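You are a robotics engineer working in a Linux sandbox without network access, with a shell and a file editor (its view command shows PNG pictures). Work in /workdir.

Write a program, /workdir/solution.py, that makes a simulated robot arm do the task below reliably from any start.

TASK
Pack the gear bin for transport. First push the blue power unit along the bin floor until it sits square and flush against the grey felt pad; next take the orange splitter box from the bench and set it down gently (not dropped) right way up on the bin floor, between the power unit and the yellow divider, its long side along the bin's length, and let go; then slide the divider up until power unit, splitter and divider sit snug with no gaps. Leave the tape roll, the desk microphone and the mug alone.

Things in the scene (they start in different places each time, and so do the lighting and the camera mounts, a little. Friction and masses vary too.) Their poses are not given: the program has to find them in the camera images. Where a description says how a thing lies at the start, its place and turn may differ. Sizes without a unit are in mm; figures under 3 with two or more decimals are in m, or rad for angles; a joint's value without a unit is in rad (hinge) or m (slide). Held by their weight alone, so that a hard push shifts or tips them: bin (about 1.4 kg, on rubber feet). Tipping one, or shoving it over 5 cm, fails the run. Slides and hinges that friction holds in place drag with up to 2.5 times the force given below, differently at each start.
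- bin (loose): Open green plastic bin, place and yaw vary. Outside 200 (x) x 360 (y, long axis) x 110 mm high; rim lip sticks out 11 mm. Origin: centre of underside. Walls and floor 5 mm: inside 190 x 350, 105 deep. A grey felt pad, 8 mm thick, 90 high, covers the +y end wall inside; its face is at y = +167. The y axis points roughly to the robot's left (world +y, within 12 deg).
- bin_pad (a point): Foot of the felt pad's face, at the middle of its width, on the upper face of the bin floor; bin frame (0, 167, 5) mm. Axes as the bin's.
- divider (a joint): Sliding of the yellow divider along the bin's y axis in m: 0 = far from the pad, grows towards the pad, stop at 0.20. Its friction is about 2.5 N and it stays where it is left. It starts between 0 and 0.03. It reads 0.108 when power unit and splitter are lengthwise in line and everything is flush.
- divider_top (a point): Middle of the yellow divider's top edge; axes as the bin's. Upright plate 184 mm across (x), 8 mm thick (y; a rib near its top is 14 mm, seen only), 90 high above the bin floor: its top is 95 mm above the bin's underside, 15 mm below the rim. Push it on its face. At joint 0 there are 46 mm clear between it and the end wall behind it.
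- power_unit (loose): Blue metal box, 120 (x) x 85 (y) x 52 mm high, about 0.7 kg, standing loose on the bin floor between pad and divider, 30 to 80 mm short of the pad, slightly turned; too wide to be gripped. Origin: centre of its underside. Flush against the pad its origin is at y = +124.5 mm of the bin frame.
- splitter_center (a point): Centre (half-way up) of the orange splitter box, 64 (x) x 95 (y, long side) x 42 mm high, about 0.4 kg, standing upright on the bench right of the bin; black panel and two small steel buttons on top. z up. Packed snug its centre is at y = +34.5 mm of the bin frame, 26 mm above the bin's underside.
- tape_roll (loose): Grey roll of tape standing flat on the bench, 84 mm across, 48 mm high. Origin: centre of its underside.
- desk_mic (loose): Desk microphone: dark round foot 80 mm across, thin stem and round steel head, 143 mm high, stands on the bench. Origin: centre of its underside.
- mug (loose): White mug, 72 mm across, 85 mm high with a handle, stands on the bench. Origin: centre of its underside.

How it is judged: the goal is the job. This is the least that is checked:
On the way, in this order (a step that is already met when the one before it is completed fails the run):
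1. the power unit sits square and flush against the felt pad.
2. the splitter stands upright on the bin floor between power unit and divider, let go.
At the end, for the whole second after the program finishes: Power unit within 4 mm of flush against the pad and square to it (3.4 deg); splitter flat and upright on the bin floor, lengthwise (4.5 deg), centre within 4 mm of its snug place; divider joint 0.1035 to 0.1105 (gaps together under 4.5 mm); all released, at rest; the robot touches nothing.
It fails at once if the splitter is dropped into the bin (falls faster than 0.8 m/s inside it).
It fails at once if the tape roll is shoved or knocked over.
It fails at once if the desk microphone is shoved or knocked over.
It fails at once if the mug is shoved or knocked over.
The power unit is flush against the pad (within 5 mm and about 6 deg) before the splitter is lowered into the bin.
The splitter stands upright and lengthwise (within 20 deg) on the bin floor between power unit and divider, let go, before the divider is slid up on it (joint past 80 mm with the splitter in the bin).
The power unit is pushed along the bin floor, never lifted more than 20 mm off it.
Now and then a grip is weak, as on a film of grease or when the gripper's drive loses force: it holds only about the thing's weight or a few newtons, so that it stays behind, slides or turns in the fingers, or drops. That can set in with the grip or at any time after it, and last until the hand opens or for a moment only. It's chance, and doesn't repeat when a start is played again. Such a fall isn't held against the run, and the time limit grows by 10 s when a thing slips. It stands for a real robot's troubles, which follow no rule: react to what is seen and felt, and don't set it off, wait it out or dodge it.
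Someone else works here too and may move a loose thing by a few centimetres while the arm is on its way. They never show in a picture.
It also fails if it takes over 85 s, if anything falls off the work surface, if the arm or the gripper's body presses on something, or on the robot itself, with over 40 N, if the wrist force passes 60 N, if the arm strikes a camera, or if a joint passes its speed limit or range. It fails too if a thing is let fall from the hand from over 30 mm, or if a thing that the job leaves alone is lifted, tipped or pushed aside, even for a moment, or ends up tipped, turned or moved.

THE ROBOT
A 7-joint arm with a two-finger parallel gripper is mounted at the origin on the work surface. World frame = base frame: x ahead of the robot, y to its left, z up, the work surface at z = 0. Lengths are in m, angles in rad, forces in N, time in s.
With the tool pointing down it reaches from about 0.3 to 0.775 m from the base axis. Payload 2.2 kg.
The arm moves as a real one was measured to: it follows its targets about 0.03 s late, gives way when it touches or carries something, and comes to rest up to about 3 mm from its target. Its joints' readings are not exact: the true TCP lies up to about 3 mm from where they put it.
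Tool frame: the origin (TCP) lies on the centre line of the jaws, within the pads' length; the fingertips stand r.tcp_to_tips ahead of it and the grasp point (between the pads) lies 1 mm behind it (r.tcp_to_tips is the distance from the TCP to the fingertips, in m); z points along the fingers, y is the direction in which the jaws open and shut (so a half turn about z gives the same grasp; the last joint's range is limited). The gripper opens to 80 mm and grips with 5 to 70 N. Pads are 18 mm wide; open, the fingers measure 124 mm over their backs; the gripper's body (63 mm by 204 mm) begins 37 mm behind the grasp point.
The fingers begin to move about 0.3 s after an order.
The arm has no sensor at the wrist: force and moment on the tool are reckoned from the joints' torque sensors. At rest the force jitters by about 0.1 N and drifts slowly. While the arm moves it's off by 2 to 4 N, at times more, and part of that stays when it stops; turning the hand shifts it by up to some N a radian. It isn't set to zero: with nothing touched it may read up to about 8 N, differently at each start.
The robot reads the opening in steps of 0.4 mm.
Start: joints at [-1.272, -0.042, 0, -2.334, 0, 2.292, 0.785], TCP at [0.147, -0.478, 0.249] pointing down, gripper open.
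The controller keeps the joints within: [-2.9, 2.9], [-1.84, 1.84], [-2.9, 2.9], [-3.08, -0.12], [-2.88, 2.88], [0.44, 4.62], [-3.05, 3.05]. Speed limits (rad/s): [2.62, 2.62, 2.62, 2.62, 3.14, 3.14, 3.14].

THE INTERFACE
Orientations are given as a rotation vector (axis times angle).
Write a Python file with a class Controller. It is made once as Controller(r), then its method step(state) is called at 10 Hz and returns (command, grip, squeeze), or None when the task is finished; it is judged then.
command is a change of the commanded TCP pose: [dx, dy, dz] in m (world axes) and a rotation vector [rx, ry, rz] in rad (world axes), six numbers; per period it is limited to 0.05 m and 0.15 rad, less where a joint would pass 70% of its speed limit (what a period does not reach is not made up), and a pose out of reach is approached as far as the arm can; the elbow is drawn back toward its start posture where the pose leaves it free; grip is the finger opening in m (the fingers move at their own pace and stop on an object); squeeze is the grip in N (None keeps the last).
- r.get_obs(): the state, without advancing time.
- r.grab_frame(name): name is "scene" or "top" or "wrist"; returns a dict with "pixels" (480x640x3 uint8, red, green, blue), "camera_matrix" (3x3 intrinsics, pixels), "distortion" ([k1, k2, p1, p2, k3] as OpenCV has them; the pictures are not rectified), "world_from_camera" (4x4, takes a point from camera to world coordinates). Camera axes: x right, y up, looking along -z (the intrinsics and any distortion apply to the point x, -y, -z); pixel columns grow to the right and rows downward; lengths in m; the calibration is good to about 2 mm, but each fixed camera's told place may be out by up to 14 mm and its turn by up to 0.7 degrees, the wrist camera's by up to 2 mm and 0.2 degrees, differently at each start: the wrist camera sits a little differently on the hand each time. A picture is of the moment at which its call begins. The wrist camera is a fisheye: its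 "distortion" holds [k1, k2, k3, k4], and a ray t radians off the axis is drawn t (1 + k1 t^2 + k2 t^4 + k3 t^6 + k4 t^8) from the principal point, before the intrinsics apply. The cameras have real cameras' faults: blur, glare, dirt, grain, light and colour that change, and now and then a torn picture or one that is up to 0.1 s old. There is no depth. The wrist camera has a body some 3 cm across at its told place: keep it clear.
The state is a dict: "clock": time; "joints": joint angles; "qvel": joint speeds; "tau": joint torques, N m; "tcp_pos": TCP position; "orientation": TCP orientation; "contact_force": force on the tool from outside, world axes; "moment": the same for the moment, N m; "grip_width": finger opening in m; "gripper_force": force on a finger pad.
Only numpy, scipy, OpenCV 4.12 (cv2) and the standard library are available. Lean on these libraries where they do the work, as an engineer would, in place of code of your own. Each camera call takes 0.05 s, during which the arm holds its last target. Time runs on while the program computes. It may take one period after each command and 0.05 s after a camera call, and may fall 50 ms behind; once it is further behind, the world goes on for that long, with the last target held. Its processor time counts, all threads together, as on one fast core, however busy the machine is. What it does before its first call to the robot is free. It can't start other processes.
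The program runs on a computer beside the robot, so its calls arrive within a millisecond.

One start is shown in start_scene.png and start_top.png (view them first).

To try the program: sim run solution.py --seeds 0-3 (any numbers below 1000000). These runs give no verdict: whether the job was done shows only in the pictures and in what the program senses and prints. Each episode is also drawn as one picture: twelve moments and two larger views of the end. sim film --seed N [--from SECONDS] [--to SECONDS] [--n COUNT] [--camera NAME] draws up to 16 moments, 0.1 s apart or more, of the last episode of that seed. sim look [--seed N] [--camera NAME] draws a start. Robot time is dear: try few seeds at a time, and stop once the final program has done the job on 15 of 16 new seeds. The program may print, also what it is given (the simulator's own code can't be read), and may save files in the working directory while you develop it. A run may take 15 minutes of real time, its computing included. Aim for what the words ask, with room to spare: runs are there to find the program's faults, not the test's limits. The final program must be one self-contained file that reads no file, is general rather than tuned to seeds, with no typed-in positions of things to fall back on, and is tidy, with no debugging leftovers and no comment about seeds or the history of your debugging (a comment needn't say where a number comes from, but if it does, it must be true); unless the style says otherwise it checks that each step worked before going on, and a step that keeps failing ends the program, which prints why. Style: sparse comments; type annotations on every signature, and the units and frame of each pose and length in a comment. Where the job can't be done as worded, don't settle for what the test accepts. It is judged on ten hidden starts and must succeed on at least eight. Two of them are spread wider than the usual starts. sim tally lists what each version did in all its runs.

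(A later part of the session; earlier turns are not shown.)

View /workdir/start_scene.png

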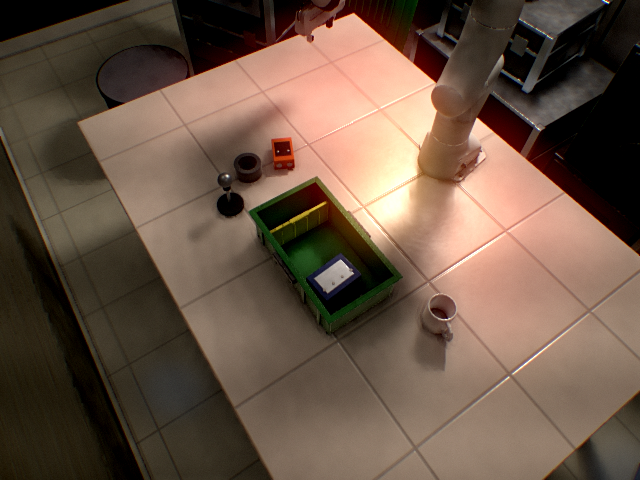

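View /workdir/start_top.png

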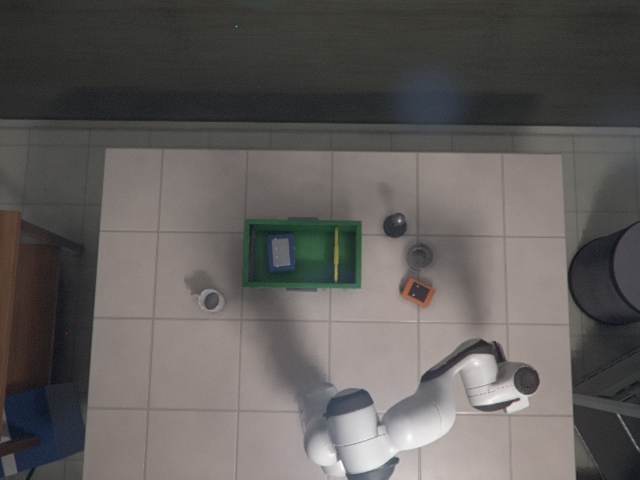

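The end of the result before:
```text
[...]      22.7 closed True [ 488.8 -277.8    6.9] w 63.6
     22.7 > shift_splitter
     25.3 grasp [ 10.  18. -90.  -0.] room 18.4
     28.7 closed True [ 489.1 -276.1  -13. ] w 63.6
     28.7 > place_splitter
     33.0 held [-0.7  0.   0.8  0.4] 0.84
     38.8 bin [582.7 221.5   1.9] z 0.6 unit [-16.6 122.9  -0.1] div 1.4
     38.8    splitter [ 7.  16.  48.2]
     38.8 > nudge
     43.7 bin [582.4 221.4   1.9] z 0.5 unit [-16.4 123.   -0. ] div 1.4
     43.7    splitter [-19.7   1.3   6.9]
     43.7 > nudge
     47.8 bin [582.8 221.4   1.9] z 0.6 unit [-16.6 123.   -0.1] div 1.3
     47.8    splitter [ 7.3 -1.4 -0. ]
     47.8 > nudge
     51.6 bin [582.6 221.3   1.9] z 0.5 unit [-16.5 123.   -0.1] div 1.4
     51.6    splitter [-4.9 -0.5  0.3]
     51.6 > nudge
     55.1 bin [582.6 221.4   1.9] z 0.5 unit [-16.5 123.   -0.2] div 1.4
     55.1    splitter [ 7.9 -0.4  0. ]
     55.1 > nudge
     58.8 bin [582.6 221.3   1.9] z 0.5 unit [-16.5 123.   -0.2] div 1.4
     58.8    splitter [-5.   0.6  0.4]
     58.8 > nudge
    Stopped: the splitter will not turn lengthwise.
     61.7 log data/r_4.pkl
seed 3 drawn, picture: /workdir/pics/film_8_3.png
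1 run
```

```bash
cd /workdir; cat > dev/f.py <<'E'
import sys,pickle;sys.path.insert(0,'.')
from solution import *
np.set_printoptions(precision=1,suppress=True,linewidth=170)
L=pickle.load(open(f'data/r_{sys.argv[1]}.pkl','rb'))
for a,b in zip(map(float,sys.argv[2::2]),map(float,sys.argv[3::2])):
  for st,tg,B in L['states']:
    if a<=st['clock']<=b:
        T=pose(*st['tcp_pos']);T[:3,:3]=Rotation.from_rotvec(st['orientation']).as_matrix();T=T@pose(z=.008);I=np.linalg.inv(B)
        print('%.1f'%st['clock'],(I@tg)[:3,3]*1e3,((I@T)[:3,3]-(I@tg)[:3,3])*1e3,I[:3,:3]@st['contact_force'],'w%.1f'%(st['grip_width']*1e3),'%.0f'%st['gripper_force'])
  print()
E
python3 dev/f.py 4 6 13 21.5 22.8 34 37.5 39.5 42.5; sim film --seed 3 --from 33.5 --to 47 --n 16 --camera wrist
```

View /workdir/pics/film_8_3.png

```text
6.0 [-50.   0. 190.] [-0.1 -1.   2.1] [-0.4  1.  -0. ] w50.2 0
6.2 [-50.   0. 190.] [-0.3 -1.6 -0.1] [-0.5  1.4 -0.2] w50.2 0
6.2 [-50.   0. 190.] [ 0.1 -1.6 -0.3] [-0.6  0.8  0.8] w50.2 0
6.3 [-50.   0. 190.] [-0.1 -1.1 -0.5] [-0.4  1.3  0.5] w50.2 0
6.5 [-50.   0. 190.] [-0.1 -1.2 -0.6] [-0.6  1.   0.9] w50.2 0
6.5 [-50.   0. 190.] [ 0.  -1.4 -0.7] [-0.5  1.1  0.8] w50.2 0
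6.7 [-46.4  -2.3 183.4] [-2.  -0.2  4.9] [-1.2  1.2  2.5] w50.2 0
6.8 [-37.5  -7.7 166.7] [-4.5 -0.4 10.9] [-2.1  0.1  2.6] w50.2 0
6.9 [-25.9 -14.9 145. ] [-5.8 -0.4  8.4] [-1.5  0.5  1. ] w50.2 0
7.0 [-14.3 -22.  123.4] [-5.3 -0.1  3.5] [-1.7 -0.1  0.9] w50.2 0
7.1 [ -5.4 -27.5 106.7] [-3.7 -0.5  0.8] [-1.4 -0.7 -1. ] w50.2 0
7.2 [ -1.9 -29.6 100. ] [-1.4 -0.8 -2.4] [-0.2  0.5 -0.8] w50.2 0
7.3 [ -1.9 -29.6 100. ] [ 0.1 -0.5 -2.6] [-0.9  0.4 -1.1] w50.2 0
7.4 [ -1.9 -29.6 100. ] [ 1.1 -0.6  0.3] [-1.   0.2 -0.5] w50.2 0
7.5 [ -1.9 -29.6 100. ] [ 0.8 -1.3  0.3] [-0.9 -0.1 -1.1] w50.2 0
7.6 [ -1.9 -29.6 100. ] [ 0.2 -1.2 -0.1] [-0.8 -0.2 -0.9] w50.2 0
7.7 [ -1.9 -29.6 100. ] [ 0.1 -1.   0. ] [-0.6 -0.  -0.6] w50.2 0
7.8 [ -1.9 -29.6 100. ] [ 0.1 -1.2  0.1] [-0.5 -0.2 -0.9] w50.2 0
8.0 [ -1.9 -29.6  97.1] [-0.1 -1.3  2.4] [-0.5  0.1  0. ] w50.2 0
8.1 [ -1.9 -29.6  89.7] [-0.6 -1.4  4.8] [-0.4 -0.   1.5] w50.2 0
8.2 [ -1.9 -29.6  79.5] [-1.5 -1.6  4. ] [-0.9  0.  -0.3] w50.2 0
8.2 [ -1.9 -29.6  68.5] [-1.7 -1.6  2.6] [-0.6  0.1 -0.5] w50.2 0
8.3 [ -1.9 -29.6  58.3] [-1.4 -1.5  2.1] [-0.5 -0.3  0.1] w50.2 0
8.4 [ -1.9 -29.6  50.9] [-1.2 -1.4  1.3] [-1.4 -0.2 -0.3] w50.2 0
8.6 [ -1.9 -29.6  48. ] [-1.  -1.4 -0.5] [-1.4  0.1 -1.3] w50.2 0
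8.7 [ -1.9 -29.6  48. ] [-0.4 -1.5 -0.8] [-0.9  0.5 -0.8] w50.2 0
8.8 [ -1.9 -23.4  48. ] [ 0.2 -4.8  0.3] [-1.2  0.  -0.9] w50.2 0
8.8 [ -1.9 -17.1  48. ] [-0.6 -3.4  0.9] [-1.2 -3.3 -1.8] w50.2 1
8.9 [ -1.9 -10.9  48. ] [-0.6 -3.9  1. ] [-0.5 -2.  -0.2] w50.2 1
9.1 [-1.9 -4.6 48. ] [-0.2 -4.5  0.9] [-0.8 -2.4 -0.2] w50.2 1
9.2 [-1.9  1.7 48. ] [-0.1 -4.9  0.9] [-1.2 -3.4  0.6] w50.2 1
9.2 [-1.9  7.9 48. ] [-0.3 -4.5  0.9] [-1.3 -3.1  1. ] w50.2 1
9.3 [-1.9 14.2 48. ] [-0.4 -4.2  0.9] [-1.8 -2.5  0.2] w50.2 1
9.4 [-1.9 20.5 48. ] [-0.3 -4.4  0.9] [-1.5 -3.2  0.4] w50.2 1
9.6 [-1.9 26.7 48. ] [-0.2 -4.6  0.9] [-0.7 -3.   1. ] w50.2 1
9.7 [-1.9 33.  48. ] [-0.2 -4.6  0.8] [-0.5 -3.   0.1] w50.2 1
9.8 [-1.9 34.5 48. ] [-0.3 -1.4  0.8] [-0.4 -2.   1.3] w50.2 1
9.8 [-1.9 35.9 48. ] [-0.3 -2.5  0.8] [-1.2 -1.8  0.9] w50.2 1
9.9 [-1.9 37.4 48. ] [-0.3 -3.6  0.8] [-1.1 -3.2  1.5] w50.2 1
10.1 [-1.9 38.8 48. ] [-0.1 -3.8  0.8] [-0.8 -2.8  1. ] w50.2 1
10.2 [-1.9 40.3 48. ] [-0.  -3.4  0.8] [-1.3 -4.3  2. ] w49.8 2
10.2 [-1.9 41.7 48. ] [-0.2 -4.7  1. ] [-1.5 -5.2  1.1] w49.8 2
10.3 [-1.9 43.2 48. ] [-0.3 -5.8  0.9] [-2.3 -6.7  2.1] w49.8 3
10.4 [-1.9 44.6 48. ] [-0.6 -6.5  1. ] [-3.  -8.5  2.6] w49.8 5
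10.6 [-1.9 46.1 48. ] [-0.6 -7.8  1.1] [-3.9 -9.5  2.9] w49.8 5
10.7 [-1.9 47.5 48. ] [-0.6 -9.2  1.1] [ -4.3 -11.    3.1] w49.8 6
10.8 [-1.9 47.5 48. ] [-0.6 -9.1  1.2] [ -4.2 -11.4   3.1] w49.8 6
10.8 [-1.9 44.  48. ] [-0.6 -6.   1.1] [-4.5 -7.3  2.9] w49.8 4
10.9 [-1.9 40.5 48. ] [-0.5 -2.9  0.9] [-5.5 -3.4  3.8] w49.8 3
11.1 [-1.9 40.5 54.8] [ 0.1 -2.7 -4.5] [-1.6 -1.  -1.8] w50.2 0
11.2 [-1.9 40.5 69.7] [ 2.4 -0.3 -8.8] [-0.3 -0.5 -2.7] w50.2 0
11.2 [-1.9 40.5 84.6] [ 2.5 -0.1 -4.2] [-1.2  0.7 -1.6] w50.2 0
11.3 [-1.9 40.5 91.3] [ 1.4 -0.7  3.7] [-0.9  0.8  0.4] w50.2 0
11.4 [-1.7 33.3 91.4] [-0.7  3.4  3.2] [-1.4  3.1 -0.5] w50.2 0
11.6 [-1.4 15.3 91.5] [-1.6  8.6 -2.5] [-1.7  3.2 -1.2] w50.2 0
11.7 [-0.9 -8.2 91.7] [ 1.2  5.6 -3. ] [-0.4  2.2 -0.8] w50.2 0
11.8 [ -0.5 -31.7  91.8] [ 3.  -0.6 -0.2] [ 0.2 -0.6 -0.1] w43.8 0
11.8 [ -0.1 -49.8  92. ] [ 1.9 -3.3  0.2] [-0.4 -0.5 -0.2] w34.4 0
11.9 [  0. -57.  92.] [ 1.3 -5.2 -0.6] [ 0.7 -0.  -0.6] w24.5 0
12.1 [  0. -57.  92.] [ 0.8 -4.3 -0.7] [-0.5 -0.2 -0.2] w20.5 0
12.2 [  0.  -59.3  89.8] [-0.2  1.5  1.3] [-0.3  1.2 -0.3] w20.1 0
12.2 [  0.  -64.5  85. ] [-0.8  2.5  3.5] [-0.3  1.   0.3] w20.1 0
12.3 [  0.  -69.6  80.2] [-0.3 -0.4  2.2] [-0.9  0.3  0.4] w20.1 0
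12.4 [ -0. -72.  78.] [ 0.1 -2.8 -0.6] [-1.1 -0.6  0. ] w20.1 0
12.6 [  0. -76.  78.] [ 0.2  0.7 -1. ] [-1.8  1.3  0.1] w20.1 0
12.7 [  0. -80.  78.] [ 0.8  1.6 -0.3] [-1.1  1.  -0.5] w20.1 0
12.8 [  0. -84.  78.] [ 0.8  0.6 -0.3] [-1.8  4.9 -0.1] w20.1 3
12.8 [  0. -88.  78.] [ 0.7  4.3 -0.2] [-0.8  6.9 -0.5] w19.8 3
12.9 [  0. -92.  78.] [ 0.7  6.1 -0.2] [-0.2  7.5 -1.1] w19.8 3

21.6 [-110.9 -498.4   53.5] [-0.1 -0.5  4.2] [ 1.  -1.   1.6] w77.8 0
21.7 [-111.1 -497.4   45.6] [-0.4 -0.5  3.8] [ 1. -0.  1.] w77.8 0
21.8 [-111.3 -496.3   37. ] [-0.8 -0.3  2.4] [ 1.  -0.2  1.5] w77.8 0
21.9 [-111.5 -495.2   29.1] [-0.9 -0.1  1.8] [1.2 0.3 1.1] w77.8 0
22.0 [-111.6 -494.4   23.3] [-0.8 -0.   1.4] [0.9 0.2 1.1] w77.8 0
22.1 [-111.7 -494.2   21.1] [-0.7 -0.1  0.1] [1.2 0.2 0.1] w77.8 0
22.2 [-111.7 -494.2   21.1] [-0.4 -0.2 -0.3] [ 0.9 -0.1  0.1] w77.8 0
22.3 [-111.7 -494.2   21.1] [ 0.  -0.6  0.1] [1.1 0.2 0.6] w77.8 0
22.4 [-111.7 -494.2   21.1] [ 0.  -0.6  0.1] [1.2 0.1 0.4] w77.8 0
22.5 [-111.7 -494.2   21.1] [ 0.1 -0.6  0.1] [0.9 0.3 0.6] w71.9 0
22.6 [-111.7 -494.2   21.1] [ 0.1 -0.6  0.1] [0.3 0.8 1.1] w63.6 50
22.7 [-111.7 -494.2   21.1] [ 0.1 -0.6  0.2] [ 1.3  0.2 -0.6] w63.6 50
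22.8 [-111.7 -494.2   23.1] [ 0.1 -0.6 -1.8] [ 1.1  0.2 -2. ] w63.6 50

34.1 [-0.  22.7 82. ] [-1.6 -0.3  4.2] [ 1.   0.8 -2.3] w63.6 50
34.2 [-0.  22.7 68.6] [-1.9 -0.4  4. ] [ 0.3  0.9 -1.9] w63.6 50
34.3 [-0.  22.7 56.4] [-1.8 -0.3  3.7] [ 1.   0.4 -2.2] w63.6 50
34.4 [-0.  22.7 46.1] [-1.7 -0.4  3.1] [ 0.4  1.2 -1.9] w63.6 50
34.5 [-0.  22.7 38. ] [-1.5 -0.4  2.3] [ 0.2  1.  -2.8] w63.6 50
34.6 [-0.  22.7 32.8] [-1.4 -0.4  1.5] [ 0.7  0.4 -3.3] w63.6 50
34.7 [-0.  22.7 31. ] [-1.2 -0.3  0.7] [ 0.4  0.5 -3.2] w63.6 50
34.8 [-0.  22.7 31. ] [-0.8 -0.1  0.7] [ 0.5  0.5 -3.2] w63.6 50
34.9 [-0.  22.7 31. ] [-0.4  0.1  1. ] [ 0.8  0.4 -2.8] w63.6 50
35.0 [-0.  22.7 29.4] [-0.5 -0.   2.3] [ 0.8  0.5 -2.8] w63.6 50
35.1 [-0.  22.7 27.9] [-1.  -0.2  2.4] [ 0.4  0.6 -2.8] w63.6 50
35.2 [-0.  22.7 26.3] [-1.3 -0.3  1.9] [ 0.4  0.5 -2.9] w63.6 50
35.3 [-0.  22.7 24.8] [-1.2 -0.3  1.7] [-0.   0.5 -2.7] w63.6 50
35.4 [-0.  22.7 23.2] [-1.1 -0.3  2. ] [ 0.4  0.3 -1.7] w63.6 50
35.5 [-0.  22.7 21.7] [-1.2 -0.3  2.1] [-0.9  0.4  0.6] w63.6 50
35.6 [-0.  22.7 20.1] [-0.8 -0.2  3.5] [-1.1 -0.2  2.6] w63.6 50
35.7 [-0.  22.7 20.1] [-0.8 -0.1  3.5] [-1.1 -0.3  2.7] w64.0 20
35.8 [-0.  22.7 20.1] [-0.8 -0.1  3.5] [-1.3 -0.3  2.7] w64.0 20
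35.9 [-0.  22.7 20.1] [-0.7 -0.1  3.5] [-1.1 -0.3  2.7] w64.0 20
36.0 [-0.  22.7 20.1] [-0.5 -0.   3.2] [-0.3  0.2  0.6] w69.9 0
36.1 [-0.  22.7 20.1] [-0.5 -0.   2.9] [-0.   0.3  0.8] w75.1 0
36.2 [-0.  22.7 27.5] [ 0.6  0.4 -2.5] [-1.1  0.4 -1.5] w75.8 0
36.3 [-0.  22.7 45.2] [ 2.6  1.  -8. ] [ 0.   0.5 -3.2] w75.8 0
36.4 [-0.  22.7 66.4] [ 3.2  1.  -4.6] [ 0.2  1.1 -0.3] w75.8 0
36.5 [-0.  22.7 84.1] [2.3 0.9 2. ] [-0.1  0.4  0.5] w75.8 0
36.6 [-0.  22.7 91.5] [1.  0.7 6. ] [0.7 0.2 0.9] w75.8 0
36.7 [-1.7 21.9 93.5] [1.  0.9 3.1] [ 0.9  0.1 -0.1] w75.8 0
36.8 [-6.3 19.8 98.9] [ 3.   2.  -2.5] [ 1.3  0.3 -1.7] w75.8 0
36.9 [-13.   16.8 106.6] [ 4.7  3.2 -2.4] [-0.3  0.8 -1.6] w75.8 0
37.0 [-20.9  13.2 115.9] [ 4.6  2.7 -0. ] [1. 1. 0.] w75.8 0
37.1 [-29.1   9.5 125.6] [4.2 2.  0.3] [-0.   0.8 -0.2] w75.8 0
37.2 [-37.    5.9 134.8] [ 3.9  2.1 -0.3] [ 0.9  0.8 -0.7] w75.8 0
37.3 [-43.7   2.9 142.6] [3.3 1.9 0.3] [-0.2 -0.1  0.6] w75.8 0
37.4 [-48.3   0.8 148. ] [2.3 1.  1.8] [-0.4 -0.3  0.5] w75.8 0
37.5 [-50.   0. 150.] [1.1 0.1 3. ] [0.5 0.2 0.2] w75.8 0

39.5 [63.6 33.7 92. ] [-1.1  0.4 -1.7] [-0.8  0.7 -0.4] w40.3 0
39.6 [63.6 33.7 92. ] [ 0.9  1.  -2. ] [-1.7  0.3  1. ] w30.4 0
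39.7 [63.6 33.7 92. ] [1.3 0.6 0.2] [-1.3 -0.5  1.1] w20.5 0
39.8 [63.6 33.7 92. ] [0.9 0.2 0.3] [-1.4  0.2  1.1] w10.3 0
39.9 [63.6 33.7 92. ] [ 0.4  0.3 -0.1] [-1.5 -0.1  1.1] w2.0 0
40.0 [63.6 33.7 92. ] [ 0.4  0.4 -0.1] [-1.6 -0.4  1.1] w0.4 0
40.1 [63.6 33.7 89.5] [0.2 0.2 2. ] [-1.6 -0.4  1.7] w0.4 0
40.2 [63.6 33.7 82.8] [-0.7 -0.2  4.4] [-1.1  0.   1.9] w0.4 0
40.3 [63.6 33.7 73.3] [-1.5 -0.3  4.1] [-1.8  0.6  0.5] w0.4 0
40.4 [63.6 33.7 62.5] [-1.6 -0.4  2.8] [-1.4 -1.   0.1] w0.4 0
40.5 [63.6 33.7 51.7] [-1.3 -0.5  2.5] [-0.8 -0.5  1. ] w0.4 0
40.6 [63.6 33.7 42.2] [-1.2 -0.4  2.3] [-1.4  0.1  1.2] w0.4 0
40.7 [63.6 33.7 35.5] [-1.1 -0.3  1.2] [-2.1  0.4  0.9] w0.4 0
40.8 [63.6 33.7 33. ] [-0.2  0.4  0.6] [-1.8  1.   2. ] w0.4 0
40.9 [59.6 29.2 33. ] [3.3 3.6 0.4] [-0.2  2.8  1.8] w0.4 1
41.0 [57.9 25.6 33. ] [2.2 2.3 0.4] [0.2 1.  1.7] w0.4 1
41.1 [56.1 21.9 33. ] [1.8 1.7 0.4] [-0.6  1.4  1.5] w0.4 1
41.2 [54.2 18.4 33. ] [2.1 2.1 0.4] [0.2 1.6 0.6] w0.4 1
41.3 [52.1 14.9 33. ] [2.3 2.2 0.4] [0.8 2.  0.3] w0.4 1
41.4 [49.8 11.6 33. ] [2.2 2.  0.4] [1.2 1.2 0.4] w0.4 1
41.5 [47.4  8.3 33. ] [2.3 1.9 0.3] [0.3 1.3 0.7] w0.4 1
41.6 [44.9  5.1 33. ] [2.3 1.9 0.3] [0.9 2.4 1.1] w0.4 1
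41.7 [42.3  2.  33. ] [2.4 1.9 0.3] [0.1 1.6 1. ] w0.4 1
41.8 [39.6 -0.9 33. ] [2.4 1.9 0.3] [0.4 1.  1.6] w0.4 1
41.9 [36.7 -3.8 33. ] [2.4 1.8 0.3] [0.3 0.9 2. ] w0.4 1
42.0 [33.7 -6.5 33. ] [2.5 1.8 0.3] [0.2 0.5 1.5] w0.4 1
42.1 [30.6 -9.1 33. ] [2.5 1.7 0.3] [ 1.1 -0.1  0.5] w0.4 1
42.2 [ 27.4 -11.6  33. ] [2.5 1.7 0.2] [ 0.2 -0.1  0.4] w0.4 1
42.3 [ 27.4 -11.6  33. ] [0.5 0.3 0.3] [ 0.3  0.2 -0.4] w0.4 0
42.4 [29.  -9.7 33. ] [-0.7 -1.3  0.7] [-0.1  0.3 -0.8] w0.4 0

picture: /workdir/pics/part_0_3.png
```

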